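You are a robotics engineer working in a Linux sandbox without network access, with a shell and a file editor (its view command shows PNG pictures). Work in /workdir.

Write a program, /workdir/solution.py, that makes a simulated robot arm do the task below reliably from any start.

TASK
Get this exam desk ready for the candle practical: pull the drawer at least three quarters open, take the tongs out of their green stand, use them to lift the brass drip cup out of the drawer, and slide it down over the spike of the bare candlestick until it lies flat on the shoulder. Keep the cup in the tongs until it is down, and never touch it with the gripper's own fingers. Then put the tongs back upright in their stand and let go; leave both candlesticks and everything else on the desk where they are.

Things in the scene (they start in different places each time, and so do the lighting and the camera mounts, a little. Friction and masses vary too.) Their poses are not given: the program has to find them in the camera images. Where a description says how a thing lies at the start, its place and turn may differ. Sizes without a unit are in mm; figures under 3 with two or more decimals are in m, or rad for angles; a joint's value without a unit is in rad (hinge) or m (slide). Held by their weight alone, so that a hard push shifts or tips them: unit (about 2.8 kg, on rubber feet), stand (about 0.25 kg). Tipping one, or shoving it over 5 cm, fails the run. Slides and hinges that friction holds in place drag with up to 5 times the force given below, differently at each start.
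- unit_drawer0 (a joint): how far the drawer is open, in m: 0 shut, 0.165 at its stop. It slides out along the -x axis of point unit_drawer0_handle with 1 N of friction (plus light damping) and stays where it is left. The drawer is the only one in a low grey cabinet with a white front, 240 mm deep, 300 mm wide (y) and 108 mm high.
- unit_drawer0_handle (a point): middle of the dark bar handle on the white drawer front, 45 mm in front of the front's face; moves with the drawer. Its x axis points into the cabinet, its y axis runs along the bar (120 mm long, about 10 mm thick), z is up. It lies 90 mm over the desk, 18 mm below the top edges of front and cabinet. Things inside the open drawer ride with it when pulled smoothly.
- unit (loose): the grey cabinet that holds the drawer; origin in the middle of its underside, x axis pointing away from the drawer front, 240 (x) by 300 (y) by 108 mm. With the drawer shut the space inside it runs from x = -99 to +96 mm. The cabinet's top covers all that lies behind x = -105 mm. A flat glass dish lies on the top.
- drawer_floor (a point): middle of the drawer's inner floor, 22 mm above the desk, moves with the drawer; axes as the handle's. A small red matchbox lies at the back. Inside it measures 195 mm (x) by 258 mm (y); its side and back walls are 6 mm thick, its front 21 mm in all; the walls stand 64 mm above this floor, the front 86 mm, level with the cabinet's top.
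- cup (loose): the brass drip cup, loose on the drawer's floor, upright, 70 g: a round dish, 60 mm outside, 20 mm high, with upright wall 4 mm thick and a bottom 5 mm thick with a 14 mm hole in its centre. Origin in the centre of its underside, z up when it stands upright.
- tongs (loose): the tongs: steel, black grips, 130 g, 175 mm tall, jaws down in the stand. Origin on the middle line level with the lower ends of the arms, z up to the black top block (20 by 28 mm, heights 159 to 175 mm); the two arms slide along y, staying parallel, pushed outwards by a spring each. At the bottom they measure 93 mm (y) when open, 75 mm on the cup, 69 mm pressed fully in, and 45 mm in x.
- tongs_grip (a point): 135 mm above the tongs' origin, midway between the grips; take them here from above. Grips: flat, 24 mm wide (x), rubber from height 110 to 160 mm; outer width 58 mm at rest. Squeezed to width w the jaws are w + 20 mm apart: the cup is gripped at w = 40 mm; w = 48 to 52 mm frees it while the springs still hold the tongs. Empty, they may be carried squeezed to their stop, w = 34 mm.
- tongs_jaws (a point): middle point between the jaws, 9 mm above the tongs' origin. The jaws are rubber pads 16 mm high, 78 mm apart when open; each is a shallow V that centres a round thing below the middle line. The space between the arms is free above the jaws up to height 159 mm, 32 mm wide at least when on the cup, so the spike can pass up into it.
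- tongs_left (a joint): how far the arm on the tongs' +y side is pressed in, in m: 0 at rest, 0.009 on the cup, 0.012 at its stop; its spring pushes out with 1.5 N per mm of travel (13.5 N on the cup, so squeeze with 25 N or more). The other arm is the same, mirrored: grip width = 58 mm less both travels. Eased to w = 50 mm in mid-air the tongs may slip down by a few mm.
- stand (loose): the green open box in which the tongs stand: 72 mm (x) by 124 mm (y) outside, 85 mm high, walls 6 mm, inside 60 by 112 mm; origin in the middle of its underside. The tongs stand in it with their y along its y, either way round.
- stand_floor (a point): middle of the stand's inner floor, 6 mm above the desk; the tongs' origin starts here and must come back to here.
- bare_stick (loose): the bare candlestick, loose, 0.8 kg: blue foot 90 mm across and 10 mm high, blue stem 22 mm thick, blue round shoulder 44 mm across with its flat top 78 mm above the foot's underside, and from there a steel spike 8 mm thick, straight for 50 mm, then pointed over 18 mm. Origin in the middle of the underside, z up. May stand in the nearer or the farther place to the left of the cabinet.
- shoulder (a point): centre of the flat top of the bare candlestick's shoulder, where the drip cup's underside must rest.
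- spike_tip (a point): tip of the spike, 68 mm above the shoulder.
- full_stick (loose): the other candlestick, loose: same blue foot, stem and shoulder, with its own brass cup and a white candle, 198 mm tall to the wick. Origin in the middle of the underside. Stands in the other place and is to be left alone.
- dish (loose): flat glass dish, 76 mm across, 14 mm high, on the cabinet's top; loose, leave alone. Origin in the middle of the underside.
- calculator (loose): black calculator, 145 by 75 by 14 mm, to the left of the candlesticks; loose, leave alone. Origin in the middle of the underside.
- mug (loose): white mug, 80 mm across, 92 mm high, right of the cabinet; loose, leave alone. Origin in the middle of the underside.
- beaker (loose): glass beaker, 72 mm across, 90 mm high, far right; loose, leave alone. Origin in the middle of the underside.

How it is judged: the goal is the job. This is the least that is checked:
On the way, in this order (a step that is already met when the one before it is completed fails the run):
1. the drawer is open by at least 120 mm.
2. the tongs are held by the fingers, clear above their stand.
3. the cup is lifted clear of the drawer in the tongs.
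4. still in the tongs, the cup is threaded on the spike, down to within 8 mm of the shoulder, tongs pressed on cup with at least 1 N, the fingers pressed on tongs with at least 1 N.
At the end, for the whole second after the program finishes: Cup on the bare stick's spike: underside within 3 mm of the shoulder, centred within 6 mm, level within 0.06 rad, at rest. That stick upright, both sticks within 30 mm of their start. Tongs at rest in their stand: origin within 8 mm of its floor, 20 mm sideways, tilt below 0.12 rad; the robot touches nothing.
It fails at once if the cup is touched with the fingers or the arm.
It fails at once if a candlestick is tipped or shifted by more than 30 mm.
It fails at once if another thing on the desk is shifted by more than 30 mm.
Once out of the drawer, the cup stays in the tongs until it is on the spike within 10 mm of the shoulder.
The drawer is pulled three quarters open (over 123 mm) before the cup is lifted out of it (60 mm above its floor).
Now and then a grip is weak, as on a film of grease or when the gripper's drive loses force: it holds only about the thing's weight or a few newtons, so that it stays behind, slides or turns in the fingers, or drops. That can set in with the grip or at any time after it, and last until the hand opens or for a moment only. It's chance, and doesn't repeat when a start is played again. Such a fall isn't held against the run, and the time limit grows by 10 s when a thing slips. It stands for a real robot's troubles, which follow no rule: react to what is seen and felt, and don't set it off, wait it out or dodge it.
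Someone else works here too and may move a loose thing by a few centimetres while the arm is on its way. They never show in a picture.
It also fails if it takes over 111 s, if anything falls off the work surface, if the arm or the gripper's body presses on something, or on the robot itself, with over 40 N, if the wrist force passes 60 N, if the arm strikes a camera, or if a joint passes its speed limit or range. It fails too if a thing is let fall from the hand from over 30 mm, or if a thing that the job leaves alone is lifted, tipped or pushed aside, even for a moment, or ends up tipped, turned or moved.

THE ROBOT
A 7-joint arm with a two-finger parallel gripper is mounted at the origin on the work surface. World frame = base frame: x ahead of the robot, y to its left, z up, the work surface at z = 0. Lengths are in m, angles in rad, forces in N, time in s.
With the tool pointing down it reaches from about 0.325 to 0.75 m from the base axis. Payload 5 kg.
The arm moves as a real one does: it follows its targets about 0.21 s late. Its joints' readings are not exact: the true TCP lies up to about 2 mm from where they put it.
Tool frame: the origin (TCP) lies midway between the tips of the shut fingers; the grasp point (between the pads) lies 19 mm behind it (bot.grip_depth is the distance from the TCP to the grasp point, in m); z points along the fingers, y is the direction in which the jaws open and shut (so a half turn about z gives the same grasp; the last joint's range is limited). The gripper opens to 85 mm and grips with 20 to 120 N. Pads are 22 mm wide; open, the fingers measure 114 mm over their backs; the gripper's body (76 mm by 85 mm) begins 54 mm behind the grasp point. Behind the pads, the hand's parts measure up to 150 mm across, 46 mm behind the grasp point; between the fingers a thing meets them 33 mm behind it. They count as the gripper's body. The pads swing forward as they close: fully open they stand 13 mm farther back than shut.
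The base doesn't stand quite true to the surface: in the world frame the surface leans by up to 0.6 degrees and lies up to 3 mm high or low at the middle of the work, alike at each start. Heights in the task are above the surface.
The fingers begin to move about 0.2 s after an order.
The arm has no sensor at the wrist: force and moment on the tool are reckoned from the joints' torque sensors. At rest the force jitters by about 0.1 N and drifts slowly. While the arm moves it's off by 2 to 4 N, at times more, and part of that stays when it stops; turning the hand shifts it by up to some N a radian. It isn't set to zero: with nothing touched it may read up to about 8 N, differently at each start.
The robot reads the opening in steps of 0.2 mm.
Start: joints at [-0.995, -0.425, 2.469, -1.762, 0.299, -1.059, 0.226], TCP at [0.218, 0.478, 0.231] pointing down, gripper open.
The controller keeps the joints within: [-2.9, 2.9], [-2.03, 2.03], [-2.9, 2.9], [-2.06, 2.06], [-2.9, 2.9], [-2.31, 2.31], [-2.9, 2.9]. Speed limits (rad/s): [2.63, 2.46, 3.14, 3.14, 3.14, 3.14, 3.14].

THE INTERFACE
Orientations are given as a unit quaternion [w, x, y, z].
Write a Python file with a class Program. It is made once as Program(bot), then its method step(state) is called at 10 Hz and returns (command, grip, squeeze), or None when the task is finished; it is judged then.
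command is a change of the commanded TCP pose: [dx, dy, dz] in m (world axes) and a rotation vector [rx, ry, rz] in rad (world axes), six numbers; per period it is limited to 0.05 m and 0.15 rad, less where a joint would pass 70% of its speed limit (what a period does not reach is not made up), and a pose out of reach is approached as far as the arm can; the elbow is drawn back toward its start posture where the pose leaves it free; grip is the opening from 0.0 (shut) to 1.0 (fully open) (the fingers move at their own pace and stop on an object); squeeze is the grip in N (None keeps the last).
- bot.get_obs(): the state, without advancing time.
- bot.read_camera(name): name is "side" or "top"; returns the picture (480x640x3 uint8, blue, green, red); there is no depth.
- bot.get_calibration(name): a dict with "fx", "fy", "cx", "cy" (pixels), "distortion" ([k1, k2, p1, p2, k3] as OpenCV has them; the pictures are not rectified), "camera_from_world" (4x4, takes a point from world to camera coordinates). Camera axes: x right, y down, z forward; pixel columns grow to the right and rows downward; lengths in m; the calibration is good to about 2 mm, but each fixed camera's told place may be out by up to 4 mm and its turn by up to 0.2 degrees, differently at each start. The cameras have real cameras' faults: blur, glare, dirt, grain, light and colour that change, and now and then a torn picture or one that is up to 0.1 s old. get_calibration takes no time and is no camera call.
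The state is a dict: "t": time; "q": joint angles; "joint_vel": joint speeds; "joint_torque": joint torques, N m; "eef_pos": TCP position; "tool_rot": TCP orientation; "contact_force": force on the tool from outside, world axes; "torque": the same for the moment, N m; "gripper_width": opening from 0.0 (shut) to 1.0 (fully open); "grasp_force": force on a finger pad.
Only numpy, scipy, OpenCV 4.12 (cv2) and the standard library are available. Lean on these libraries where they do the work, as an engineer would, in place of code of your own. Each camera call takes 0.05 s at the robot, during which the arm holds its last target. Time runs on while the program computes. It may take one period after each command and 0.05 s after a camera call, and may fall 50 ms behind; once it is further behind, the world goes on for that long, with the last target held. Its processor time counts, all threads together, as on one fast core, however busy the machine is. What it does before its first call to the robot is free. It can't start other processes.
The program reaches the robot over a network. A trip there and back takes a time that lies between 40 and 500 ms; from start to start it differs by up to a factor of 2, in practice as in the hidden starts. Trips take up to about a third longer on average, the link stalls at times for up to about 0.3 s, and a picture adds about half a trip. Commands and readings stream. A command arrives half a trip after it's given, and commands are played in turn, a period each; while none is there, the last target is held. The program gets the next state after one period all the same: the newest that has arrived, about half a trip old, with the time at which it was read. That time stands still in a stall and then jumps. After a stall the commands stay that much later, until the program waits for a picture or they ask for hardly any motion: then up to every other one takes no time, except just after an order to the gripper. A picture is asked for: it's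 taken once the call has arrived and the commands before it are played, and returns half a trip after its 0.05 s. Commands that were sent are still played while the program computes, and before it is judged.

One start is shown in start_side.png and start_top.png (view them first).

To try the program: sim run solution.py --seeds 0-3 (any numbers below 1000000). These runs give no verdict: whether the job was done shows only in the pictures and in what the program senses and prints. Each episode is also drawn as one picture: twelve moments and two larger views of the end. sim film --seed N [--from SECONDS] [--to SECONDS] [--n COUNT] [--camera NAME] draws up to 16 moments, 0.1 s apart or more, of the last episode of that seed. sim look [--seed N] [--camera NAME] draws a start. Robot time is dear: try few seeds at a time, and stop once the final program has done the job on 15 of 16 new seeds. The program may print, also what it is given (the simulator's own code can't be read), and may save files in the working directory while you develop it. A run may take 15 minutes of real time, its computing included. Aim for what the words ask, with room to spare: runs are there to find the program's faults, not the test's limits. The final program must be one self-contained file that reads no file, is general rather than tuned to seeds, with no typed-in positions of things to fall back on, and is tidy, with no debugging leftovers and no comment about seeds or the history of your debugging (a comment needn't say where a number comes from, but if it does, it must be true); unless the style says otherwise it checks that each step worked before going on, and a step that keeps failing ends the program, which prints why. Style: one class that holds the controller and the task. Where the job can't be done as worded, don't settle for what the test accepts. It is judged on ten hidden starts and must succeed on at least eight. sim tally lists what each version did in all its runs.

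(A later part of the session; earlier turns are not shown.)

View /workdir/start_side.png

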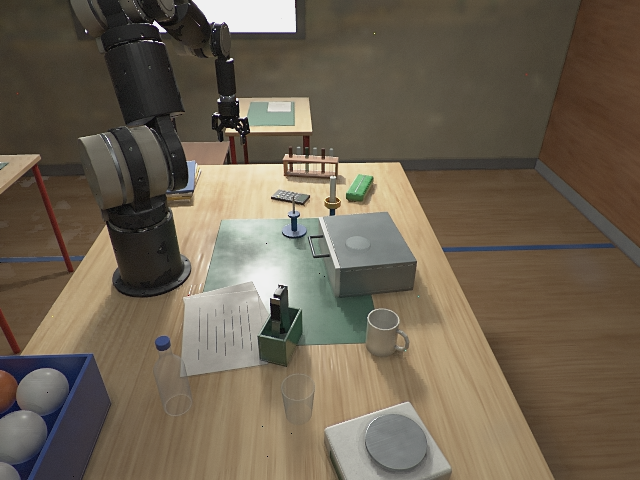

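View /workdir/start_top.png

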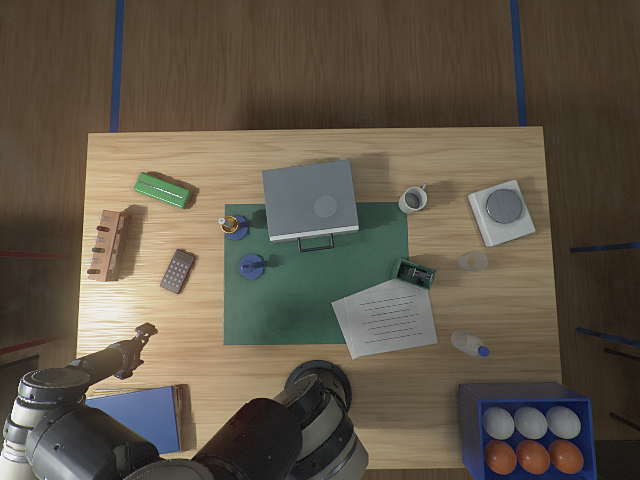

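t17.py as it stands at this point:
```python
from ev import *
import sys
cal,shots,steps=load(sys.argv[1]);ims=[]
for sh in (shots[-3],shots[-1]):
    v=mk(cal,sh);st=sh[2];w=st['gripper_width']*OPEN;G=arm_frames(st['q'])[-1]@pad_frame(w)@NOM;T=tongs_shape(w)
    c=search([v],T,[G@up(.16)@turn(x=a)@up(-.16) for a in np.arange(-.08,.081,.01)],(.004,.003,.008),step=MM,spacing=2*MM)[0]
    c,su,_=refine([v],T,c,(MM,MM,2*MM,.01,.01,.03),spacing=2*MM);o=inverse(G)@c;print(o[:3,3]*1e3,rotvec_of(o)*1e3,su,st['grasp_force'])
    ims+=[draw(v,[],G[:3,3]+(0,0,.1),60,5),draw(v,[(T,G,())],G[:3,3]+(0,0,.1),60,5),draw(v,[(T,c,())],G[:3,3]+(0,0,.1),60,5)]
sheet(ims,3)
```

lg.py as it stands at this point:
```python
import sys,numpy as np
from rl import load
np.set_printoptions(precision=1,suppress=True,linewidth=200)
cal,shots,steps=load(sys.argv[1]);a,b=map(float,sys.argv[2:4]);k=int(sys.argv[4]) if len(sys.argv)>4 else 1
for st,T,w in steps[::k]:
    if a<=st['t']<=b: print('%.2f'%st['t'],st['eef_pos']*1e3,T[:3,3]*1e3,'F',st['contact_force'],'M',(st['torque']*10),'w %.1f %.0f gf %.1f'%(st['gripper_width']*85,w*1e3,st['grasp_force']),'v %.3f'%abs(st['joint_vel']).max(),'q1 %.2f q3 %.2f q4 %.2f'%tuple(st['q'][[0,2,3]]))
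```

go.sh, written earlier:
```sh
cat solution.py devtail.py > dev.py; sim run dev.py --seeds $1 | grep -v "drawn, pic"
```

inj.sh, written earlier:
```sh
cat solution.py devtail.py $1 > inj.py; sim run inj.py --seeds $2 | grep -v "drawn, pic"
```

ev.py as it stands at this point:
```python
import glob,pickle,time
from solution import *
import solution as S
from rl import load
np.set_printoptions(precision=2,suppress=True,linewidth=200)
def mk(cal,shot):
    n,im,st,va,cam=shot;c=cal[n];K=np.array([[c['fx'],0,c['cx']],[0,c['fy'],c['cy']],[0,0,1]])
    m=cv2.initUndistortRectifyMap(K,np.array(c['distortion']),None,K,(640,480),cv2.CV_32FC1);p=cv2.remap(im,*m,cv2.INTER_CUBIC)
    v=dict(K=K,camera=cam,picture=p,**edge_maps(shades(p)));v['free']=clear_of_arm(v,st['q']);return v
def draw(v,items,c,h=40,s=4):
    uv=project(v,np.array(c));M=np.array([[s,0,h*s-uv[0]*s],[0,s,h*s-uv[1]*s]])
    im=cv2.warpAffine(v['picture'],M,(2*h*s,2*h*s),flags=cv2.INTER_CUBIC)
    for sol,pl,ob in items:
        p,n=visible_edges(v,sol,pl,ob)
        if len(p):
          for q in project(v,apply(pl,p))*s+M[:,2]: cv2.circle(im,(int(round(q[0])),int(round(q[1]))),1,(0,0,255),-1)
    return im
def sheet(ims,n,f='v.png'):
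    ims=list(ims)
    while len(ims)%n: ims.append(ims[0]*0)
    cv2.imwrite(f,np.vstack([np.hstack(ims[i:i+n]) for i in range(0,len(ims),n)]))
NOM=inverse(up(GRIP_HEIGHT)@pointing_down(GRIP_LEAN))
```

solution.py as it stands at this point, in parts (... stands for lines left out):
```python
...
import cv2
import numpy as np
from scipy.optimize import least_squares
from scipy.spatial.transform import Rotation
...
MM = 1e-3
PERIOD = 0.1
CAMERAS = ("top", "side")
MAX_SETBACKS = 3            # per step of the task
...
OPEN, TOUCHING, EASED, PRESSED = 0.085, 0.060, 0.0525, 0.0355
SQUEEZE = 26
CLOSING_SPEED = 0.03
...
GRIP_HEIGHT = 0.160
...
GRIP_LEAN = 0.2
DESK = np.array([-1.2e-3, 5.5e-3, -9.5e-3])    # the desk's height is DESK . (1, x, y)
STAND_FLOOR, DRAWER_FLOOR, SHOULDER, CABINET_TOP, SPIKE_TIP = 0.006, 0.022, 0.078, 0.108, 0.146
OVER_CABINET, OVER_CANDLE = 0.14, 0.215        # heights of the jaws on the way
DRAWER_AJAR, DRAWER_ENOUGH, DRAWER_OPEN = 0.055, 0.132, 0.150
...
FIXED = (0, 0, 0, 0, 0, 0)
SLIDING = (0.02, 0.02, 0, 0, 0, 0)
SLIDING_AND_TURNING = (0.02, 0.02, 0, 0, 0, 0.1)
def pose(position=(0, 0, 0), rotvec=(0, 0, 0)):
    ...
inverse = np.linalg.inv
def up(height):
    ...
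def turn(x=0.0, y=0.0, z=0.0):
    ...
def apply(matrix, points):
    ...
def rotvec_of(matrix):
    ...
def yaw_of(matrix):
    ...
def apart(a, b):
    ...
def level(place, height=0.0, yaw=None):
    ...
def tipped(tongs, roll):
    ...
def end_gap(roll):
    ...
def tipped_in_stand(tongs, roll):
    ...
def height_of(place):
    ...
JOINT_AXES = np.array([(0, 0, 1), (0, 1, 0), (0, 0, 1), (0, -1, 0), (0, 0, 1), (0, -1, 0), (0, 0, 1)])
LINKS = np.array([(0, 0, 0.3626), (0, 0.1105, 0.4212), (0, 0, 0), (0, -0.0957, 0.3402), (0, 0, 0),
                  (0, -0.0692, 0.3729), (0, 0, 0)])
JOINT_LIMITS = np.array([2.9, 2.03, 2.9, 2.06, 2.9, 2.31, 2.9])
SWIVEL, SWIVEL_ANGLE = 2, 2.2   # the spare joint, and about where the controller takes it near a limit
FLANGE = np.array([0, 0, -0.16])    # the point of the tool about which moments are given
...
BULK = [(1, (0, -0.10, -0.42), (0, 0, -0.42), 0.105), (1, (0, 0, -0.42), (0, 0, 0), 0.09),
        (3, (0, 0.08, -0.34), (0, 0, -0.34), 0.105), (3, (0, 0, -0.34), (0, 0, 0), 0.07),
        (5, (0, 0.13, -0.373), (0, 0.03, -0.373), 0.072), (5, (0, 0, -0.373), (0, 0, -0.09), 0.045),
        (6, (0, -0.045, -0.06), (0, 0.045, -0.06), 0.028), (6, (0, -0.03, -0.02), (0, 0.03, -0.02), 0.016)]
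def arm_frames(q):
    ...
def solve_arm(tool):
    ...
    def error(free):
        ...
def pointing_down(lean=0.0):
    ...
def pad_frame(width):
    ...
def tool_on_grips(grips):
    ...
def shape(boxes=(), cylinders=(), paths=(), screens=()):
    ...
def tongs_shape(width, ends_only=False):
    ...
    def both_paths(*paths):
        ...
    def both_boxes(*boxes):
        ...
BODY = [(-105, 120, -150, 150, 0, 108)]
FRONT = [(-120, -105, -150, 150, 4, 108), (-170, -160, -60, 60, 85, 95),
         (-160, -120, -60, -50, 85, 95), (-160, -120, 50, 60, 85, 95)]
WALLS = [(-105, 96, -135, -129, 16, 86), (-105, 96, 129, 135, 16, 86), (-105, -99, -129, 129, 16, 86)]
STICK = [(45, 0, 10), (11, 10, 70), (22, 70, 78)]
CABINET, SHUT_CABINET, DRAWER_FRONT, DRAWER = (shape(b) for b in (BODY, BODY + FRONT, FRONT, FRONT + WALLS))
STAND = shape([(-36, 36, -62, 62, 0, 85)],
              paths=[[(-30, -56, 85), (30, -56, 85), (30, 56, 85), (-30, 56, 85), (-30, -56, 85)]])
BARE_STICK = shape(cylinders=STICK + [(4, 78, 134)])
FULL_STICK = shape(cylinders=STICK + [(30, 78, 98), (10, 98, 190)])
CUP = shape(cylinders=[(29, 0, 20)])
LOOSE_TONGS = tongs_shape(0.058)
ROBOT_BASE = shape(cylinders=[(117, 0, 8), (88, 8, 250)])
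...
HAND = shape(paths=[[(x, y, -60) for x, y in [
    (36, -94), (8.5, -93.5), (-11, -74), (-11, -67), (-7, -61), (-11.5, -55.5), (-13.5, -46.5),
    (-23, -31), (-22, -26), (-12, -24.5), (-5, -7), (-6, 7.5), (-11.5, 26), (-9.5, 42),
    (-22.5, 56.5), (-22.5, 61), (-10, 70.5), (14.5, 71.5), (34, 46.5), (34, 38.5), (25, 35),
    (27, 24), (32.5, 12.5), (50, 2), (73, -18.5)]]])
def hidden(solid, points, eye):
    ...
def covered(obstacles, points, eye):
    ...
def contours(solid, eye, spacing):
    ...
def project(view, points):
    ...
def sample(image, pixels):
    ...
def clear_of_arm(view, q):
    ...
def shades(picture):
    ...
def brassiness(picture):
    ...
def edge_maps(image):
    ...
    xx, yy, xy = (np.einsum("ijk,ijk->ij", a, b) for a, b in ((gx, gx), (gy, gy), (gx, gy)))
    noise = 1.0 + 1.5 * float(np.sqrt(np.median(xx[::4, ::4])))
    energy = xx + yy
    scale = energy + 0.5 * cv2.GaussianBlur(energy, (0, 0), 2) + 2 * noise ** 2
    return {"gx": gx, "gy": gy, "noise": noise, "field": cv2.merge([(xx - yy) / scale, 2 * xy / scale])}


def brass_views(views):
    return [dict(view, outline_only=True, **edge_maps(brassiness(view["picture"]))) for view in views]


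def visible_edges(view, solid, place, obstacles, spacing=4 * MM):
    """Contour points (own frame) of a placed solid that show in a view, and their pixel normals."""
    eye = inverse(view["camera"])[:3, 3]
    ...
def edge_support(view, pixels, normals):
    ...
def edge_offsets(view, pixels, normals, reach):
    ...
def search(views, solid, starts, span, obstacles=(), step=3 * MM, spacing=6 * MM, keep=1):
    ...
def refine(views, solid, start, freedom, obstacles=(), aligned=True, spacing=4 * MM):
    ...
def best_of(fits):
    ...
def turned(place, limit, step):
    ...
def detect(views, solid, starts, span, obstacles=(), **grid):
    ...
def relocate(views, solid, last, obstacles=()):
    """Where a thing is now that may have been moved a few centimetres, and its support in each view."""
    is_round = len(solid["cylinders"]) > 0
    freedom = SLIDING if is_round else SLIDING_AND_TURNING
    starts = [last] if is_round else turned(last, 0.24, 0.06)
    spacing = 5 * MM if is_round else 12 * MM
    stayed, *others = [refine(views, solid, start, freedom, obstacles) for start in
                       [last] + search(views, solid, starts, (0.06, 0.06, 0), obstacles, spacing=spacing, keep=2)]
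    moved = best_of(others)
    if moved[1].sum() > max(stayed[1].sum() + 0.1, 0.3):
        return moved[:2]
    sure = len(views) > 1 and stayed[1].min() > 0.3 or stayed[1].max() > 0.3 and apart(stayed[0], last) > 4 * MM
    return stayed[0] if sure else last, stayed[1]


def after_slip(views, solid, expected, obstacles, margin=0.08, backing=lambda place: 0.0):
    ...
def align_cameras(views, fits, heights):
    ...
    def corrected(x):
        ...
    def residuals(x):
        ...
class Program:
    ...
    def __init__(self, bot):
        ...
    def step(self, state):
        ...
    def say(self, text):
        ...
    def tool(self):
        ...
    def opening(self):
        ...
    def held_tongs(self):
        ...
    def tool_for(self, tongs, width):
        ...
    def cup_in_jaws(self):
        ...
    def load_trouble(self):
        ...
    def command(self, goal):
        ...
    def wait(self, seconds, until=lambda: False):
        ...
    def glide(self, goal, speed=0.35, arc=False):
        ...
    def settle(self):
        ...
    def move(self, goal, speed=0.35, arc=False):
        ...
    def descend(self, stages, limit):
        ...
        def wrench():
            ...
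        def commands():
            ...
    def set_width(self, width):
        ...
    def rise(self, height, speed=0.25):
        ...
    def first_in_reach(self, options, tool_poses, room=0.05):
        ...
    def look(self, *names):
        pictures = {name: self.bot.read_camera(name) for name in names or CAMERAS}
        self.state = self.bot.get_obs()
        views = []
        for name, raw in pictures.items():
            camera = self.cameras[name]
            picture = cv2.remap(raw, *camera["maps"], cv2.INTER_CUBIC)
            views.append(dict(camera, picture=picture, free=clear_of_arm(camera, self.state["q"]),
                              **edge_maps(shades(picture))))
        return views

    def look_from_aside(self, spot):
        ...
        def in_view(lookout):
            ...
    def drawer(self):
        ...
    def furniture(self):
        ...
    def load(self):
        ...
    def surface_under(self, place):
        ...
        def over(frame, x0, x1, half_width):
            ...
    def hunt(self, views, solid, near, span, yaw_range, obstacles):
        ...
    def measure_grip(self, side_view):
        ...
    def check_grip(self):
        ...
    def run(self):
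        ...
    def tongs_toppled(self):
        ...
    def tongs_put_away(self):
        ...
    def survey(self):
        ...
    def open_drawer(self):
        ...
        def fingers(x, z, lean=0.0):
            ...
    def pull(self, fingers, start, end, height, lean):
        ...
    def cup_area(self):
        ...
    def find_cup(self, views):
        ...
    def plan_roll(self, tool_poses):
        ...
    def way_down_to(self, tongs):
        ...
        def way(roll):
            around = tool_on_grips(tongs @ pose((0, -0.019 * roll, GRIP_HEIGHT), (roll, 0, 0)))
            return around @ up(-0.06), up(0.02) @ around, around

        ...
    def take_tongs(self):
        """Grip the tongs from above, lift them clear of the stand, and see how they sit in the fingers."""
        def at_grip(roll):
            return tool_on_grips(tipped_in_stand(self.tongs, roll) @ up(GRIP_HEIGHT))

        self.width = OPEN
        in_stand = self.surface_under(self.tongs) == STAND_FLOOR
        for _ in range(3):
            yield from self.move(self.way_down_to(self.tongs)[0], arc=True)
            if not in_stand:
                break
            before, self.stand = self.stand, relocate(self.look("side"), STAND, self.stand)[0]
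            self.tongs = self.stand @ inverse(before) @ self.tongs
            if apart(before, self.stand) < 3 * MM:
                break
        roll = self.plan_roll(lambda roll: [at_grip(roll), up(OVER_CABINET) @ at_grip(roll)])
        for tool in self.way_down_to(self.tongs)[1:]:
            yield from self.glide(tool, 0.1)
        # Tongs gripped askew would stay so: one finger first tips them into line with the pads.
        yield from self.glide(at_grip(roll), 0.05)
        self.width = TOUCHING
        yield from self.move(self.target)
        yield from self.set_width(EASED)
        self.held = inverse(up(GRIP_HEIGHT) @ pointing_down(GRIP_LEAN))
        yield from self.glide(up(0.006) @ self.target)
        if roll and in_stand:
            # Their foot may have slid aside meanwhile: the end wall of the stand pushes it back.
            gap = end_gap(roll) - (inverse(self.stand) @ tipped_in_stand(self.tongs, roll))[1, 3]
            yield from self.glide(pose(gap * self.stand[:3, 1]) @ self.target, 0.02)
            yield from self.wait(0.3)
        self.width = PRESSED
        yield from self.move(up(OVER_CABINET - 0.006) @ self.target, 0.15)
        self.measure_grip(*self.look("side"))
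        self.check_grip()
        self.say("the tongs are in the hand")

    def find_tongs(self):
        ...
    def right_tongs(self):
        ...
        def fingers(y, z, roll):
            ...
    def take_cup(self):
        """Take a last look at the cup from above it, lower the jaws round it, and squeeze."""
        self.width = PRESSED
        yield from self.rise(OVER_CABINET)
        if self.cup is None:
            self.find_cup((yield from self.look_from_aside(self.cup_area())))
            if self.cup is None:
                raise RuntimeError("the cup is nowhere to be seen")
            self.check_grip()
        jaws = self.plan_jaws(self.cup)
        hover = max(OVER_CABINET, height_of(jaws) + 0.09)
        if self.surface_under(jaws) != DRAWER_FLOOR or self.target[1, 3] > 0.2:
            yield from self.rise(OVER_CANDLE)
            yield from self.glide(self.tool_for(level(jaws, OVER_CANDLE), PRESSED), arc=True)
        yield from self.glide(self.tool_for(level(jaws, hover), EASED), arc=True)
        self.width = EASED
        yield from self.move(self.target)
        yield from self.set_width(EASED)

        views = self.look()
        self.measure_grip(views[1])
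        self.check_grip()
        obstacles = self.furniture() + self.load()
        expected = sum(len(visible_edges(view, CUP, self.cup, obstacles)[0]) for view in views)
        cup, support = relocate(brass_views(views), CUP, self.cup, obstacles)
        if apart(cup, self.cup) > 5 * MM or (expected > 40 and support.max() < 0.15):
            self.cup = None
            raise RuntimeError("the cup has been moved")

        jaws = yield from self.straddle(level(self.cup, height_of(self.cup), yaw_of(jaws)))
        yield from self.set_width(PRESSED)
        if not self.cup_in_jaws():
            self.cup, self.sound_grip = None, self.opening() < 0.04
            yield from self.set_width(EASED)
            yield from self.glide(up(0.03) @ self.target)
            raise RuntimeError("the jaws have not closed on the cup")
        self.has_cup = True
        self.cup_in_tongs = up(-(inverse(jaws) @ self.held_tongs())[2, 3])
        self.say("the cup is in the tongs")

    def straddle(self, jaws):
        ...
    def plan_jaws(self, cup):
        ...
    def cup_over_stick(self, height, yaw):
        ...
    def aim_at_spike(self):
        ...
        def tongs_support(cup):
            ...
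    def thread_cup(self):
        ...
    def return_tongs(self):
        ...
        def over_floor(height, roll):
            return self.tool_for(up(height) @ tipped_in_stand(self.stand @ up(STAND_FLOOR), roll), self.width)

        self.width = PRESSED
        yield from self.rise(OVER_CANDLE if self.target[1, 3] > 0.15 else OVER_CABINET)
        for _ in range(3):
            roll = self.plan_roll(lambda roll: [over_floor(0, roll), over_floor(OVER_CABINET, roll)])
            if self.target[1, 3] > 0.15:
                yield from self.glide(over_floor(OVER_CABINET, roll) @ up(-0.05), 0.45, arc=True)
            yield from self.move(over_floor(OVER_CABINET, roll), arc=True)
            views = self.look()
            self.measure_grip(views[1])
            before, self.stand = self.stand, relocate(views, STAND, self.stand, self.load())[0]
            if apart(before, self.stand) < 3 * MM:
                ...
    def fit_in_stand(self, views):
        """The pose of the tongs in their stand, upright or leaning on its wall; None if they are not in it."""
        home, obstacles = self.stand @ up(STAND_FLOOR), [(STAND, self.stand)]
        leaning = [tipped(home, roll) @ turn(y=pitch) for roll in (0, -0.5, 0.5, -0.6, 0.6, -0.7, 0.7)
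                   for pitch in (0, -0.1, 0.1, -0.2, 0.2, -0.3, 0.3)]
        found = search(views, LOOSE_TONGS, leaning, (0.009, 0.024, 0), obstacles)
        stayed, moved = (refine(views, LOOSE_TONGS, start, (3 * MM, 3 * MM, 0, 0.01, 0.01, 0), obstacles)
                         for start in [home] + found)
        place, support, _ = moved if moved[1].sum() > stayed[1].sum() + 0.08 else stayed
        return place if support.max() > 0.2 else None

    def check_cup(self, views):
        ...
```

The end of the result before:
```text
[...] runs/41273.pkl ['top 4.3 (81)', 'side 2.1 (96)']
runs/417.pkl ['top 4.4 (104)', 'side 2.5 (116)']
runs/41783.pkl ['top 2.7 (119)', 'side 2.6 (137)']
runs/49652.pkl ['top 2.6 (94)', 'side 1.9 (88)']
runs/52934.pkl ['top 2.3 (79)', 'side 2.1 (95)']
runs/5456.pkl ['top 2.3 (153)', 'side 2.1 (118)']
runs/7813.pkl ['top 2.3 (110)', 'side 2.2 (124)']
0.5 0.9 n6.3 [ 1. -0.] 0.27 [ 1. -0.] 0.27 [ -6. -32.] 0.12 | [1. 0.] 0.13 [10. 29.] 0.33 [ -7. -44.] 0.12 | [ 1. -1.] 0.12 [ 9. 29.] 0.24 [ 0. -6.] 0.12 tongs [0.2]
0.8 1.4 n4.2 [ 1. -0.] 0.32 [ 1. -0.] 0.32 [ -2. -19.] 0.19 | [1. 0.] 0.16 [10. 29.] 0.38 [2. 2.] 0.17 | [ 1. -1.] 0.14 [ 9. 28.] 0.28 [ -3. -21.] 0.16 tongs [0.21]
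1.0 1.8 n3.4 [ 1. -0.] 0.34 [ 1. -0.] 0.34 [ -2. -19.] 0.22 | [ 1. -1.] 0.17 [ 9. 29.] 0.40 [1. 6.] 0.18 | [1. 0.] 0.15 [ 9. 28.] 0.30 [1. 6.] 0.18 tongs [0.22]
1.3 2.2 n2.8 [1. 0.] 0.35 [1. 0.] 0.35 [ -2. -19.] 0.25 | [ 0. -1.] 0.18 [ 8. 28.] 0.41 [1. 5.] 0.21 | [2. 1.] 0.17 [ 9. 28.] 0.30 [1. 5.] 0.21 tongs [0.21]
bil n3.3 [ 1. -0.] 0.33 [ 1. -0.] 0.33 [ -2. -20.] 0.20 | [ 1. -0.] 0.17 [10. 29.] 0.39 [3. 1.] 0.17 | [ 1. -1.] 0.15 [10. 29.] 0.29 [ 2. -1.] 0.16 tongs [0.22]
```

```bash
cd /workdir && python3 - <<'E'
s=open('solution.py').read()
def r(a,b):
    global s
    assert s.count(a)==1,a
    s=s.replace(a,b)
r('''            around = tool_on_grips(tongs @ pose((0, -0.019 * roll, GRIP_HEIGHT), (roll, 0, 0)))
            return around @ up(-0.06), up(0.02) @ around, around
''','''            around = tool_on_grips(tongs @ pose((0, 0, GRIP_HEIGHT + 0.025 * roll), (roll, 0, 0)))
            return around @ up(-0.06), up(0.025) @ around, around
''')
r('''        # Tongs gripped askew would stay so: one finger first tips them into line with the pads.
        yield from self.glide(at_grip(roll), 0.05)
''','''        # Tongs gripped askew would stay so: one finger first tips them into line with the pads.
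        # It rises with their top as it pushes, or friction would keep them down.
        yield from self.glide(pose(-GRIP_HEIGHT * roll * self.tongs[:3, :3] @ (0, 1, 0.45)) @ self.target, 0.05)
        yield from self.glide(at_grip(roll), 0.05)
''')
r('''            views.append(dict(camera, picture=picture, free=clear_of_arm(camera, self.state["q"]),
                              **edge_maps(shades(picture))))
''','''            views.append(dict(camera, free=clear_of_arm(camera, self.state["q"]), **with_edges(picture)))
''')
r('''def brass_views(views):
''','''def with_edges(picture):
    """A picture and its edges; a grainy one is smoothed first."""
    edges = edge_maps(shades(picture))
    if edges["noise"] > 3.5:
        picture = cv2.GaussianBlur(picture, (0, 0), min(0.17 * edges["noise"], 1.2))
        edges = edge_maps(shades(picture))
    return dict(edges, picture=picture)


def brass_views(views):
''')
r("max(stayed[1].sum() + 0.1, 0.3)","max(stayed[1].sum() + 0.1, 0.25)")
r('''        place, support, _ = moved if moved[1].sum() > stayed[1].sum() + 0.08 else stayed
        return place if support.max() > 0.2 else None
''','''        if moved[1].sum() > max(stayed[1].sum() + 0.08, 0.25):
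            return moved[0]
        return stayed[0] if stayed[1].sum() > 0.14 else None
''')
r("support.max() < 0.15","support.max() < 0.1")
r('''            before, self.stand = self.stand, relocate(views, STAND, self.stand, self.load())[0]
''','''            before = self.stand
            self.stand, support = relocate(views, STAND, before, self.load())
            if support.sum() < 0.18:
                raise RuntimeError("the stand is not to be seen")
''')
open('solution.py','w').write(s)
e=open('ev.py').read()
e=e.replace("v=dict(K=K,camera=cam,picture=p,**edge_maps(shades(p)))","v=dict(K=K,camera=cam,**with_edges(p))")
open('ev.py','w').write(e)
E
cat > t21.py <<'E'
from ev import *
rng=np.random.default_rng(1)
import collections
R=collections.defaultdict(list)
def grain(sh,s):
    if not s: return sh
    v=mk(cal,sh)
    n=cv2.GaussianBlur(rng.normal(0,1,(480,640,3)),(0,0),.5);n=n/n.std()*.6+rng.normal(0,.8,(480,640,1))
    im=sh[1].astype(float);im=(im-im.mean())*.75+im.mean()
    return (sh[0],np.clip(im+s*n,0,255).astype(np.uint8),*sh[2:])
for f in sorted(glob.glob('runs/*')):
    cal,shots,_=load(f)
    if f[5:10] in('36947','28635','12604','21402'): continue
    for k,sh in enumerate(shots):
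        if sh[0]!='side' or 'stand' not in sh[3]: continue
        va,st=sh[3],sh[2];both=shots[k-1][0]=='top';w=st['gripper_width']*OPEN
        G=arm_frames(st['q'])[-1]@pad_frame(w)@va['held'] if 'held' in va else None
        L=[] if G is None else [(tongs_shape(w),G)];F=[(CABINET,va['cabinet']),(DRAWER,va['cabinet']@pose((-va['opened'],0,0))),(FULL_STICK,va['candle'])]
        if not both and G is None: job=('stand side',STAND,va['stand'],())
        elif both and G is not None and .051<w<.054 and 'cup' in va and apart(G,va['cup'])<.02: job=('cup',CUP,va['cup'],F+L)
        elif both and G is not None and apart(G,va['stick'])<.02 and w<.043: job=('stick',BARE_STICK,va['stick'],F+L+[(CUP,G)])
        elif both and G is not None and apart(G,va['stand'])<.06: job=('stand back',STAND,va['stand'],L)
        else: continue
        for s in (0,11):
            V=([mk(cal,grain(shots[k-1],s))] if both else [])+[mk(cal,grain(sh,s))];nz=V[-1]['noise']
            if job[0]=='cup':V=brass_views(V)
            p,su=relocate(V,job[1],job[2],job[3]);a=rng.uniform(0,7)
            q,_=relocate(V,job[1],level(pose((.03*np.cos(a),.03*np.sin(a),0))@job[2],height_of(job[2])),job[3])
            R[job[0],s].append((apart(p,job[2])*1e3,apart(q,job[2])*1e3,su.sum(),nz))
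for k in sorted(R):
    a=np.array(R[k]);print(k,len(a),'false',np.sort(a[:,0])[-3:],'moved err',np.sort(a[:,1])[-4:],'support',np.sort(a[:,2])[:3],'noise',np.median(a[:,3]).round(1))
E
python3 t21.py
```

```bash
cd /workdir && sh inj.sh injE.py 207; python3 t17.py 36947; python3 lg.py 36947 11.5 17.5 2
```

```text
('cup', 0) 12 false [1.69 1.82 2.1 ] moved err [3.21 3.32 3.43 8.01] support [0.34 0.46 0.52] noise 2.2
('cup', 11) 12 false [1.05 1.19 2.08] moved err [4.7  5.35 5.57 7.62] support [0.38 0.41 0.45] noise 3.5
('stand back', 0) 14 false [0.   0.   0.58] moved err [0.88 0.95 0.99 1.52] support [0.47 0.49 0.5 ] noise 2.2
('stand back', 11) 14 false [0.  0.  0.4] moved err [1.57 2.33 4.42 4.9 ] support [0.28 0.34 0.34] noise 3.5
('stand side', 0) 32 false [0. 0. 0.] moved err [1.02 1.16 1.51 1.53] support [0.42 0.43 0.45] noise 2.2
('stand side', 11) 32 false [0. 0. 0.] moved err [ 2.03  2.15  2.23 30.  ] support [0.24 0.27 0.27] noise 3.5
('stick', 0) 14 false [0.79 0.84 1.36] moved err [0.84 0.89 0.91 1.35] support [0.68 0.71 0.75] noise 2.2
('stick', 11) 14 false [0.78 0.98 1.06] moved err [0.99 1.15 1.2  1.42] support [0.46 0.49 0.54] noise 3.5
```

```text
seed 207: ran (26.92 s, 1.68 s of it while the program computed)
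  peaks (forces smoothed over 0.04 s; joint_speed as a share of its limit): {'wrist_N': 5.5, 'joint_speed': 0.39}
  printed:
    runs/36947.pkl
          .  7.8 roll -0.36 [ 0.4  -0.46]
          . 10.5 reloc STAND [0. 0.] [0.34]
          . 10.5 roll -0.24 [ 0.4  -0.46]
          . 10.5 roll -0.36 [ 0.4  -0.46]
          . 19.0 grip [ -0.61   0.   160.61] pitch -0.001 None w 35.8 F 16.46
     19.0 s: the tongs are in the hand
          . 22.5 reloc STAND [0.04 1.1 ] [0.49 0.41]
          . 25.4 reloc STAND [-0.05  1.36] [0.49 0.4 ]
1 run
[ 3.86  0.16 -9.29] [ -4.11  -1.16 -28.29] [0.28] 16.35467352345586
[-0.61  4.68 -2.28] [ 47.66   0.4  -26.88] [0.39] 16.57664068043232
11.53 [ 410.9 -452.2  196.2] [ 396.8 -465.5  172.8] F [-0.  -0.7 -0.3] M [ 0.8 -2.   0.8] w 85.0 85 gf 0.0 v 0.067 q1 -2.87 q3 2.33 q4 -1.52
11.73 [ 405.4 -457.1  187.3] [ 393.6 -468.8  167.2] F [-1.7 -1.6 -1.1] M [-0.3 -0.8  1.9] w 85.0 85 gf 0.0 v 0.154 q1 -2.88 q3 2.32 q4 -1.53
11.93 [ 397.7 -464.1  175.2] [ 393.6 -468.8  158.5] F [-1.5 -1.2 -1.2] M [ 0.1 -1.   1.5] w 85.0 85 gf 0.0 v 0.200 q1 -2.88 q3 2.30 q4 -1.54
12.13 [ 393.4 -468.4  167.3] [ 393.6 -468.8  144.5] F [-0.9 -0.9 -1. ] M [ 0.6 -1.6  0.9] w 85.0 85 gf 0.0 v 0.092 q1 -2.89 q3 2.29 q4 -1.55
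12.32 [ 394.9 -468.2  161. ] [ 393.8 -468.3  142.4] F [-1.2 -1.3 -0.8] M [-0.3 -1.3  1.6] w 85.0 85 gf 0.0 v 0.125 q1 -2.89 q3 2.28 q4 -1.55
12.53 [ 393.6 -468.6  147.4] [ 394.7 -464.7  144. ] F [-1.2 -0.9 -0.9] M [ 0.6 -1.1  1.2] w 85.0 85 gf 0.0 v 0.149 q1 -2.89 q3 2.28 q4 -1.56
12.73 [ 392.4 -468.7  142.1] [ 396.5 -458.2  147. ] F [-1.5 -2.2 -0.6] M [-0.5 -0.7  2.1] w 85.0 85 gf 0.0 v 0.019 q1 -2.89 q3 2.28 q4 -1.56
12.93 [ 394.4 -466.1  144.4] [ 398.6 -450.2  150.6] F [-1.5 -2.  -1.1] M [-0.7 -1.   2. ] w 85.0 85 gf 0.0 v 0.066 q1 -2.88 q3 2.28 q4 -1.57
13.13 [ 396.6 -459.3  146.8] [ 400.8 -442.1  154.3] F [-0.8 -2.6 -2. ] M [-1.8 -2.1  2.2] w 85.0 85 gf 0.1 v 0.093 q1 -2.87 q3 2.27 q4 -1.57
13.33 [ 398.5 -451.4  150. ] [ 402.5 -435.6  157.3] F [-1.3 -2.7 -2.1] M [-1.7 -1.7  2.5] w 85.0 85 gf 0.1 v 0.099 q1 -2.85 q3 2.27 q4 -1.58
13.53 [ 400.7 -443.8  153.6] [ 403.5 -432.   158.9] F [-1.3 -2.1 -2.2] M [-1.4 -1.8  2. ] w 85.0 85 gf 0.1 v 0.093 q1 -2.83 q3 2.26 q4 -1.59
13.73 [ 402.5 -436.8  156.8] [ 403.9 -430.6  157.5] F [-1.5 -2.6 -1.3] M [-1.3 -0.8  2.4] w 85.0 85 gf 0.1 v 0.067 q1 -2.81 q3 2.25 q4 -1.60
13.93 [ 403.5 -432.9  158.5] [ 404.2 -429.6  155.8] F [-1.2 -2.6 -1.8] M [-1.7 -1.6  2.3] w 85.0 60 gf 0.1 v 0.025 q1 -2.80 q3 2.25 q4 -1.60
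14.13 [ 406.  -427.5  156.4] [ 404.2 -429.6  155.8] F [-0.8 -1.5 -1.2] M [-1.9 -1.4  2.1] w 85.0 60 gf 0.3 v 0.382 q1 -2.83 q3 2.27 q4 -1.57
14.33 [ 401.  -433.4  157.4] [ 404.2 -429.6  155.8] F [-1.6 -3.9 -0.3] M [-4.7 -0.7  2.3] w 78.4 60 gf 0.5 v 0.111 q1 -2.89 q3 2.28 q4 -1.53
14.53 [ 403.7 -429.8  155.7] [ 404.2 -429.6  155.8] F [-1.5 -2.2 -0.3] M [-2.1 -0.3  2.3] w 59.9 60 gf 0.2 v 0.030 q1 -2.89 q3 2.28 q4 -1.52
14.73 [ 404.9 -428.6  155.3] [ 404.2 -429.6  155.8] F [-1.7 -2.9  0.3] M [-3.2  0.3  2.6] w 59.9 60 gf 0.5 v 0.003 q1 -2.89 q3 2.28 q4 -1.52
14.93 [ 404.8 -428.9  155.6] [ 404.2 -429.6  155.8] F [-1.7 -2.5 -0.4] M [-2.2 -0.   2.6] w 59.9 54 gf 0.2 v 0.011 q1 -2.89 q3 2.28 q4 -1.52
15.13 [ 404.3 -429.4  155.8] [ 404.2 -429.6  155.8] F [-1.6 -2.5 -0.6] M [-1.5 -0.2  2.4] w 59.9 52 gf 0.1 v 0.003 q1 -2.90 q3 2.28 q4 -1.52
15.33 [ 404.3 -429.5  155.8] [ 404.2 -429.6  155.8] F [-1.6 -1.7  3.3] M [-0.2  1.1  2.2] w 54.1 52 gf 3.1 v 0.003 q1 -2.90 q3 2.28 q4 -1.52
15.53 [ 404.3 -429.5  155.9] [ 404.2 -429.6  160.3] F [-1.4 -1.4  4.9] M [-0.   1.7  2. ] w 52.6 52 gf 4.2 v 0.001 q1 -2.90 q3 2.28 q4 -1.52
15.73 [ 404.3 -429.4  155.9] [ 404.3 -429.1  161.8] F [-1.3 -2.2  2.4] M [-0.9  0.4  2.3] w 52.6 52 gf 4.3 v 0.014 q1 -2.90 q3 2.28 q4 -1.52
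15.93 [ 404.  -429.2  158.5] [ 405.1 -426.2  161.8] F [-1.5 -2.5 -1.9] M [-1.4 -1.1  2.6] w 52.6 52 gf 4.5 v 0.036 q1 -2.90 q3 2.28 q4 -1.52
16.13 [ 404.3 -429.4  161.7] [ 405.6 -424.5  161.8] F [-0.9 -3.  -3.1] M [-2.4 -2.4  2.5] w 52.6 52 gf 4.5 v 0.022 q1 -2.89 q3 2.28 q4 -1.52
16.32 [ 405.5 -427.   161.9] [ 405.6 -424.5  161.8] F [-0.9 -3.8 -2.8] M [-4.  -2.1  2.9] w 52.6 52 gf 4.0 v 0.037 q1 -2.89 q3 2.28 q4 -1.52
16.52 [ 405.6 -425.   161.8] [ 405.6 -424.5  161.8] F [-1.  -3.9 -2.9] M [-4.  -2.2  3. ] w 52.6 52 gf 3.6 v 0.011 q1 -2.88 q3 2.27 q4 -1.52
16.73 [ 405.5 -424.6  161.8] [ 405.6 -424.5  167.6] F [-0.9 -3.8 -2.7] M [-3.7 -2.1  2.9] w 52.6 46 gf 3.6 v 0.002 q1 -2.88 q3 2.27 q4 -1.52
16.93 [ 405.5 -424.6  162. ] [ 405.6 -424.5  183.9] F [-0.6 -3.4 -3. ] M [-3.  -2.4  2.8] w 52.6 40 gf 3.7 v 0.007 q1 -2.88 q3 2.27 q4 -1.52
17.12 [ 404.6 -424.2  166.1] [ 405.6 -424.5  208.1] F [-0.8 -2.7 -3.2] M [-1.8 -2.6  2.2] w 46.8 36 gf 8.0 v 0.098 q1 -2.88 q3 2.27 q4 -1.52
17.33 [ 405.4 -424.4  181.7] [ 405.6 -424.5  235.8] F [-2.1 -2.1 -4. ] M [-1.8 -1.8  2.6] w 40.8 36 gf 12.3 v 0.202 q1 -2.88 q3 2.25 q4 -1.51
```

```bash
cd /workdir && sh go.sh 207; sh go.sh 103
```

```text
seed 207: ran (82.17 s, 3.17 s of it while the program computed)
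  peaks (forces smoothed over 0.04 s; joint_speed as a share of its limit): {'wrist_N': 20.01, 'joint_speed': 0.38}
  printed:
    runs/36947.pkl
          .  8.0 reloc SHUT_CABINET [-0.17  0.47] [0.64 0.4 ]
          . 18.6 reloc CABINET [-0.44 -0.46] [0.55 0.38]
     18.6 s: the drawer is 149 mm open
          . 18.6 cup [-28.54  -3.38  22.  ]
          . 18.6 roll -0.36 [ 0.4  -0.46]
          . 21.7 reloc STAND [0. 0.] [0.32]
          . 21.7 roll -0.24 [ 0.4  -0.46]
          . 21.7 roll -0.36 [ 0.4  -0.46]
          . 30.1 grip [ -0.03  -0.   160.34] pitch 0.001 None w 35.8 F 15.99
     30.1 s: the tongs are in the hand
          . 32.9 grip [  0.58  -0.   160.81] pitch 0.001 None w 52.6 F 3.88
          . 32.9 reloc CUP [0. 0.] [0.   0.21]
          . 37.6 descend None h 25.5
     39.2 s: the cup is in the tongs
          . 44.4 reloc BARE_STICK [0.17 0.69] [0.43 0.37]
          . 45.6 cup in tongs [ 1.84  1.18 -1.55] yaw 1.50 [0.45 0.24]
          . 46.7 descend (array([-1.19, -1.03,  4.04]), 0.9) h 152.1
     46.7 s: thread cup: the cup is caught on the spike
          . 49.2 reloc BARE_STICK [-0.11  0.09] [0.44 0.36]
          . 50.4 cup in tongs [ 2.27  0.92 -1.18] yaw 1.50 [0.45 0.24]
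          . 55.4 descend (array([-0.12, -0.48,  3.17]), 1.2) h 85.9
     56.5 s: the cup is down on the shoulder
          . 57.4 roll -0.24 [ 0.4  -0.46]
          . 63.5 grip [  0.08  -0.   161.01] pitch 0.002 None w 35.8 F 16.18
          . 63.5 reloc STAND [0. 0.] [0.29 0.39]
          . 69.0 descend (array([0.02, 0.61, 5.85]), 1.8) h 16.3
          . 69.0 roll -0.36 [ 0.4  -0.46]
          . 73.1 in stand [-508.44  342.35    1.2 ] [0.01 0.01 0.27]
     73.1 s: return tongs: the tongs do not stand upright in the stand
          . 80.6 reloc STAND [0.54 0.8 ] [0.48 0.39]
          . 80.6 in stand [-2.02  8.67  6.  ] [ 0. -0.  0.]
     80.6 s: done: the cup is on the shoulder and the tongs are back in their stand
1 run
seed 103: ran (77.58 s, 2.0 s of it while the program computed)
  peaks (forces smoothed over 0.04 s; joint_speed as a share of its limit): {'wrist_N': 28.6, 'joint_speed': 0.35}
  printed:
    runs/16460.pkl
          .  8.8 reloc SHUT_CABINET [-0.26  0.42] [0.69 0.47]
          . 20.5 reloc CABINET [0.7  0.55] [0.57 0.44]
     20.5 s: the drawer is 149 mm open
          . 20.5 cup [-28.93 -60.12  22.  ]
          . 20.5 roll -0.18 [ 0.36 -0.46]
          . 25.5 reloc STAND [0. 0.] [0.55]
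          . 25.5 roll -0.12 [ 0.36 -0.46]
          . 25.5 roll -0.18 [ 0.36 -0.46]
          . 33.4 grip [ -0.27   0.   161.24] pitch -0.007 None w 35.8 F 16.05
     33.4 s: the tongs are in the hand
          . 36.3 grip [  0.63   0.   162.  ] pitch -0.005 None w 52.6 F 3.69
          . 36.3 reloc CUP [0. 0.] [0.   0.38]
          . 41.1 descend None h 25.6
     42.8 s: the cup is in the tongs
          . 49.8 reloc BARE_STICK [ 0.01 -0.01] [0.45 0.38]
          . 51.1 cup in tongs [ 1.04 -0.72 -1.98] yaw 2.55 [0.58 0.41]
          . 57.5 descend (array([-0.32, -0.41,  7.21]), 0.8) h 79.8
     58.7 s: the cup is down on the shoulder
          . 59.6 roll -0.12 [ 0.36 -0.46]
          . 66.9 grip [ -0.29   0.   162.45] pitch -0.006 None w 35.8 F 16.10
          . 66.9 reloc STAND [0. 0.] [0.   0.58]
          . 72.5 descend (array([ 0.41, -0.82,  8.79]), 2.2) h 11.9
          . 72.5 roll -0.18 [ 0.36 -0.46]
          . 76.1 in stand [0.04 1.11 6.  ] [0. 0. 0.]
     76.1 s: done: the cup is on the shoulder and the tongs are back in their stand
1 run
```

```bash
cd /workdir && python3 lg.py 36947 45 47.2 1 | cut -c1-140; echo; python3 lg.py 36947 53 56.2 1 | cut -c1-140; python3 - <<'E'
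from ev import *
for f in ('16460','36947'):
    cal,shots,steps=load(f);F=np.array([s[0]['contact_force'] for s in steps]);t=np.array([s[0]['t'] for s in steps]);d=np.linalg.norm(F-np.median(F,0),axis=1)
    print(f,[(round(t[i],1),round(d[i]),round(steps[i][0]['gripper_width']*85)) for i in np.flatnonzero(d>11)])
E
```

```text
45.08 [447.9 238.6 303.1] [448.5 237.9 293.6] F [-1.1 -1.4 -1.3] M [ 2.3 -0.7  3.9] w 38.2 36 gf 28.4 v 0.151 q1 -1.64 q3 2.60 q4 -1.58
45.17 [448.  238.1 298.2] [448.5 237.9 293.6] F [ 0.4 -1.  -5.1] M [ 1.9 -0.7 -3. ] w 38.2 36 gf 32.4 v 0.217 q1 -1.64 q3 2.59 q4 -1.58
45.27 [448.1 237.7 295. ] [448.5 237.9 293.6] F [-1.6 -1.7 -1.3] M [1.5 0.  3.6] w 38.2 36 gf 28.0 v 0.076 q1 -1.64 q3 2.59 q4 -1.59
45.38 [448.4 237.6 293.7] [448.5 237.9 293.6] F [-0.4 -0.3 -4.7] M [ 2.1  0.4 -4. ] w 38.2 36 gf 32.4 v 0.215 q1 -1.63 q3 2.58 q4 -1.59
45.48 [448.5 237.8 293.8] [448.5 237.9 293.6] F [-1.6 -1.4 -0.6] M [1.7 0.5 3.5] w 38.2 36 gf 28.4 v 0.093 q1 -1.63 q3 2.57 q4 -1.59
45.58 [448.5 238.  294. ] [448.5 237.9 292.5] F [-0.4 -0.5 -4.6] M [ 1.9  0.3 -3.8] w 38.2 36 gf 32.4 v 0.215 q1 -1.63 q3 2.56 q4 -1.59
45.67 [448.5 238.  294. ] [448.5 238.  294. ] F [-1.6 -1.5 -0.6] M [1.5 0.5 3.6] w 38.2 36 gf 28.3 v 0.092 q1 -1.62 q3 2.56 q4 -1.59
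45.77 [448.5 237.9 293.8] [448.5 238.  294. ] F [-0.3 -0.5 -4.7] M [ 2.1  0.2 -3.7] w 38.2 36 gf 32.4 v 0.203 q1 -1.62 q3 2.55 q4 -1.60
45.88 [448.5 237.9 293.4] [448.5 238.  294. ] F [-1.4 -1.6 -1.2] M [ 1.9 -0.1  3.8] w 38.2 36 gf 28.3 v 0.096 q1 -1.61 q3 2.55 q4 -1.60
45.98 [448.4 237.8 293.1] [448.5 238.  294. ] F [-0.4 -0.6 -5.1] M [ 2.3  0.1 -3.7] w 38.2 36 gf 32.5 v 0.191 q1 -1.61 q3 2.54 q4 -1.60
46.07 [448.5 237.8 293.2] [448.5 238.  294. ] F [-2.  -1.8 -1.2] M [1.4 0.4 3.4] w 38.2 36 gf 27.8 v 0.058 q1 -1.61 q3 2.53 q4 -1.60
46.17 [448.4 237.8 293.6] [448.5 238.  294. ] F [ 0.2 -0.4 -5. ] M [ 2.5 -0.3 -3.5] w 38.2 36 gf 32.6 v 0.178 q1 -1.61 q3 2.53 q4 -1.60
46.27 [448.4 237.8 293.8] [448.5 238.  294. ] F [-1.5 -1.8 -1.1] M [1.6 0.1 3.7] w 38.2 36 gf 28.1 v 0.092 q1 -1.60 q3 2.52 q4 -1.60
46.38 [448.4 237.8 293.8] [448.5 238.  294. ] F [ 0.  -0.3 -5.1] M [ 2.6 -0.3 -3.6] w 38.2 36 gf 32.7 v 0.168 q1 -1.60 q3 2.52 q4 -1.60
46.48 [448.4 237.8 293.9] [448.5 238.  294. ] F [-1.6 -1.7 -1.2] M [ 1.7 -0.1  3.8] w 38.2 36 gf 28.0 v 0.087 q1 -1.60 q3 2.51 q4 -1.60
46.58 [448.3 237.7 293.9] [448.5 238.  294. ] F [ 0.2 -0.5 -5.3] M [ 2.7 -0.4 -3.5] w 38.2 36 gf 32.7 v 0.167 q1 -1.60 q3 2.51 q4 -1.60
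46.67 [448.3 237.7 294. ] [448.5 238.  297. ] F [-1.6 -1.7 -1.2] M [ 1.7 -0.   3.9] w 38.2 36 gf 28.1 v 0.092 q1 -1.59 q3 2.51 q4 -1.60
46.77 [448.3 237.9 294. ] [448.5 238.  305.6] F [ 0.2 -0.7 -4.9] M [ 2.2 -0.2 -3.3] w 38.2 36 gf 32.7 v 0.160 q1 -1.59 q3 2.50 q4 -1.60
46.88 [448.4 238.  294. ] [448.5 238.  317.9] F [-1.4 -2.1 -1. ] M [1.1 0.  4.1] w 38.2 36 gf 28.0 v 0.086 q1 -1.59 q3 2.50 q4 -1.60
46.98 [448.6 238.  294.3] [448.5 238.  331.7] F [ 0.4 -0.8 -5.2] M [ 2.2 -0.5 -3.1] w 38.2 36 gf 32.7 v 0.153 q1 -1.59 q3 2.49 q4 -1.60
47.08 [448.4 237.7 297.1] [448.5 238.  344. ] F [-1.4 -1.4 -1.8] M [ 2.  -0.4  3.8] w 38.2 36 gf 28.0 v 0.134 q1 -1.58 q3 2.49 q4 -1.59
47.17 [448.  238.  303.9] [448.5 238.  352.6] F [ 0.   0.9 -5.5] M [ 4.1 -0.1 -4.5] w 38.2 36 gf 32.8 v 0.264 q1 -1.58 q3 2.48 q4 -1.58

53.02 [448.1 237.5 253.5] [448.1 237.5 239.3] F [ 0.6 -0.9 -1.9] M [ 2.9 -0.7  1.7] w 38.2 36 gf 30.7 v 0.099 q1 -1.57 q3 2.45 q4 -1.67
53.12 [448.1 237.5 250.2] [448.1 237.5 237.9] F [-2.  -1.4 -2.8] M [-0.4  1.3 -1.2] w 38.2 36 gf 30.1 v 0.088 q1 -1.57 q3 2.45 q4 -1.67
53.22 [448.1 237.5 246.9] [448.1 237.5 236.5] F [ 0.8 -1.5 -2.2] M [ 2.4 -1.   2.4] w 38.2 36 gf 30.6 v 0.103 q1 -1.57 q3 2.45 q4 -1.68
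53.32 [448.1 237.5 243.7] [448.1 237.5 235.2] F [-1.3 -1.3 -3.8] M [ 0.6  0.1 -1.1] w 38.2 36 gf 30.3 v 0.086 q1 -1.57 q3 2.45 q4 -1.68
53.42 [448.  237.4 240.7] [448.1 237.5 233.8] F [ 0.7 -1.6 -2.2] M [ 2.7 -1.   2.5] w 38.2 36 gf 30.5 v 0.111 q1 -1.58 q3 2.46 q4 -1.69
53.52 [448.1 237.3 238.6] [448.1 237.5 232.4] F [-1.2 -1.4 -3.6] M [ 0.3  0.5 -1.5] w 38.2 36 gf 30.7 v 0.121 q1 -1.58 q3 2.46 q4 -1.69
53.62 [448.1 237.5 237.1] [448.1 237.5 231. ] F [ 0.3 -1.2 -1.5] M [ 2.7 -0.5  2.6] w 38.2 36 gf 30.1 v 0.125 q1 -1.58 q3 2.46 q4 -1.69
53.72 [448.1 237.6 235.8] [448.1 237.5 229.7] F [-1.3 -0.8 -3.3] M [ 0.5  1.  -2.3] w 38.2 36 gf 30.9 v 0.147 q1 -1.58 q3 2.46 q4 -1.69
53.82 [448.1 237.6 234.4] [448.1 237.5 228.3] F [-0.2 -1.8 -1.8] M [ 2.3 -0.5  3. ] w 38.2 36 gf 29.9 v 0.130 q1 -1.58 q3 2.46 q4 -1.70
53.92 [448.1 237.6 233. ] [448.1 237.5 227.8] F [-0.9 -1.2 -4.7] M [ 1.   0.  -2.4] w 38.2 36 gf 31.3 v 0.199 q1 -1.58 q3 2.46 q4 -1.70
54.02 [448.1 237.5 231.5] [448.1 237.5 227.3] F [-0.3 -1.4 -1.9] M [ 2.9 -1.   3.5] w 38.2 36 gf 29.4 v 0.139 q1 -1.58 q3 2.46 q4 -1.70
54.12 [448.1 237.5 230.1] [448.1 237.5 226.8] F [-0.9 -1.3 -5.4] M [ 1.5 -0.4 -2.7] w 38.2 36 gf 31.5 v 0.219 q1 -1.58 q3 2.47 q4 -1.70
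54.22 [448.1 237.4 228.9] [448.1 237.5 226.3] F [-1.1 -1.5 -1.9] M [ 2.9 -0.3  3.2] w 38.2 36 gf 29.2 v 0.143 q1 -1.58 q3 2.47 q4 -1.70
54.32 [448.1 237.4 228. ] [448.1 237.5 225.8] F [-1.5 -0.9 -5.6] M [ 1.8  0.4 -3.9] w 38.2 36 gf 31.9 v 0.242 q1 -1.58 q3 2.47 q4 -1.70
54.42 [448.1 237.5 227.5] [448.1 237.5 227.5] F [-1.1 -1.6 -1.4] M [ 2.4 -0.2  3.8] w 38.2 36 gf 28.8 v 0.147 q1 -1.58 q3 2.47 q4 -1.71
54.52 [448.1 237.5 227. ] [448.1 237.5 227.5] F [-0.9 -1.2 -5.4] M [ 1.5  0.3 -3.7] w 38.2 36 gf 32.1 v 0.237 q1 -1.58 q3 2.47 q4 -1.71
54.62 [448.1 237.6 226.5] [448.1 237.5 227.5] F [-1.4 -1.8 -1.2] M [2.1 0.  3.9] w 38.2 36 gf 28.6 v 0.147 q1 -1.58 q3 2.47 q4 -1.71
54.72 [448.  237.5 226.3] [448.1 237.5 227.5] F [-0.5 -1.  -5.5] M [ 1.9  0.  -3.8] w 38.2 36 gf 32.4 v 0.210 q1 -1.58 q3 2.47 q4 -1.71
54.82 [448.  237.4 226.3] [448.1 237.5 227.5] F [-1.8 -1.7 -1.1] M [1.8 0.3 3.9] w 38.2 36 gf 28.3 v 0.143 q1 -1.58 q3 2.47 q4 -1.71
54.92 [447.7 237.1 226.5] [448.1 237.5 227.5] F [ 0.2 -1.2 -5.6] M [ 2.  -0.8 -3.3] w 38.2 36 gf 32.6 v 0.183 q1 -1.58 q3 2.47 q4 -1.71
55.02 [447.9 237.  226.9] [448.1 237.5 227.5] F [-1.5 -2.4 -1.4] M [ 1.4 -0.4  4.7] w 38.2 36 gf 28.1 v 0.133 q1 -1.58 q3 2.47 q4 -1.71
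55.12 [448.1 237.1 227.2] [448.1 237.5 227.5] F [ 0.3 -1.6 -5.7] M [ 1.9 -1.  -3. ] w 38.2 36 gf 32.8 v 0.162 q1 -1.58 q3 2.47 q4 -1.71
55.22 [448.  237.2 227.3] [448.1 237.5 227.5] F [-1.7 -2.6 -1.5] M [ 1.2 -0.4  4.7] w 38.2 36 gf 27.9 v 0.121 q1 -1.58 q3 2.47 q4 -1.71
55.32 [448.  237.4 227.3] [448.1 237.5 227.5] F [ 0.4 -1.6 -5.6] M [ 1.8 -0.8 -2.9] w 38.2 36 gf 32.9 v 0.142 q1 -1.58 q3 2.47 q4 -1.71
55.42 [448.  237.5 227.4] [448.1 237.5 227.5] F [-1.8 -2.6 -1.5] M [ 0.8 -0.2  4.6] w 38.2 52 gf 27.8 v 0.107 q1 -1.58 q3 2.47 q4 -1.71
55.51 [448.  237.5 227.4] [448.1 237.5 227.5] F [ 0.6 -1.5 -5.2] M [ 2.4 -0.8 -2.4] w 38.2 52 gf 33.2 v 0.078 q1 -1.58 q3 2.47 q4 -1.71
55.62 [448.  237.5 227.5] [448.1 237.5 227.5] F [-2.2 -2.7 -1.7] M [0.7 0.  4.1] w 38.2 52 gf 27.6 v 0.073 q1 -1.58 q3 2.47 q4 -1.71
55.72 [448.  237.5 227.5] [448.1 237.5 227.5] F [ 0.6 -1.4 -5.3] M [ 2.4 -0.8 -2.6] w 38.2 52 gf 33.1 v 0.090 q1 -1.58 q3 2.47 q4 -1.71
55.81 [448.  237.5 227.5] [448.1 237.5 227.5] F [-1.  -1.9 -2.7] M [ 1.2 -0.  -0.3] w 44.2 52 gf 9.7 v 0.077 q1 -1.58 q3 2.47 q4 -1.71
55.91 [448.  237.4 227.5] [448.1 237.5 229.4] F [-1.  -1.6 -2.8] M [ 1.4 -0.2  0.4] w 52.6 52 gf 3.9 v 0.005 q1 -1.58 q3 2.47 q4 -1.71
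56.02 [448.1 237.4 227.5] [448.1 237.5 234.5] F [-1.  -1.9 -2.8] M [ 1.4 -0.1  0.5] w 52.6 52 gf 3.8 v 0.002 q1 -1.58 q3 2.47 q4 -1.71
56.11 [448.1 237.4 227.5] [448.1 237.5 241.5] F [-1.  -1.7 -2.8] M [ 1.3 -0.2  0.5] w 52.6 52 gf 3.8 v 0.001 q1 -1.58 q3 2.47 q4 -1.71
16460 [(np.float64(41.7), 14, 47), (np.float64(41.8), 22, 44), (np.float64(42.0), 28, 41), (np.float64(42.0), 29, 39), (np.float64(42.1), 27, 39), (np.float64(42.2), 27, 39), (np.float64(42.3), 27, 39), (np.float64(42.4), 27, 39), (np.float64(42.5), 27, 39), (np.float64(42.6), 27, 39), (np.float64(42.8), 26, 39), (np.float64(42.8), 26, 39), (np.float64(42.9), 26, 39), (np.float64(43.0), 26, 39), (np.float64(43.1), 24, 39), (np.float64(56.7), 14, 39), (np.float64(56.8), 15, 39), (np.float64(56.9), 12, 39)]
36947 [(np.float64(38.3), 17, 41), (np.float64(38.4), 19, 39), (np.float64(38.4), 18, 39), (np.float64(38.6), 19, 39), (np.float64(38.7), 19, 39), (np.float64(38.8), 19, 39), (np.float64(38.9), 19, 39), (np.float64(39.0), 18, 39), (np.float64(39.1), 18, 39), (np.float64(39.2), 18, 39), (np.float64(39.3), 18, 39), (np.float64(39.4), 19, 39), (np.float64(39.5), 12, 39)]
```

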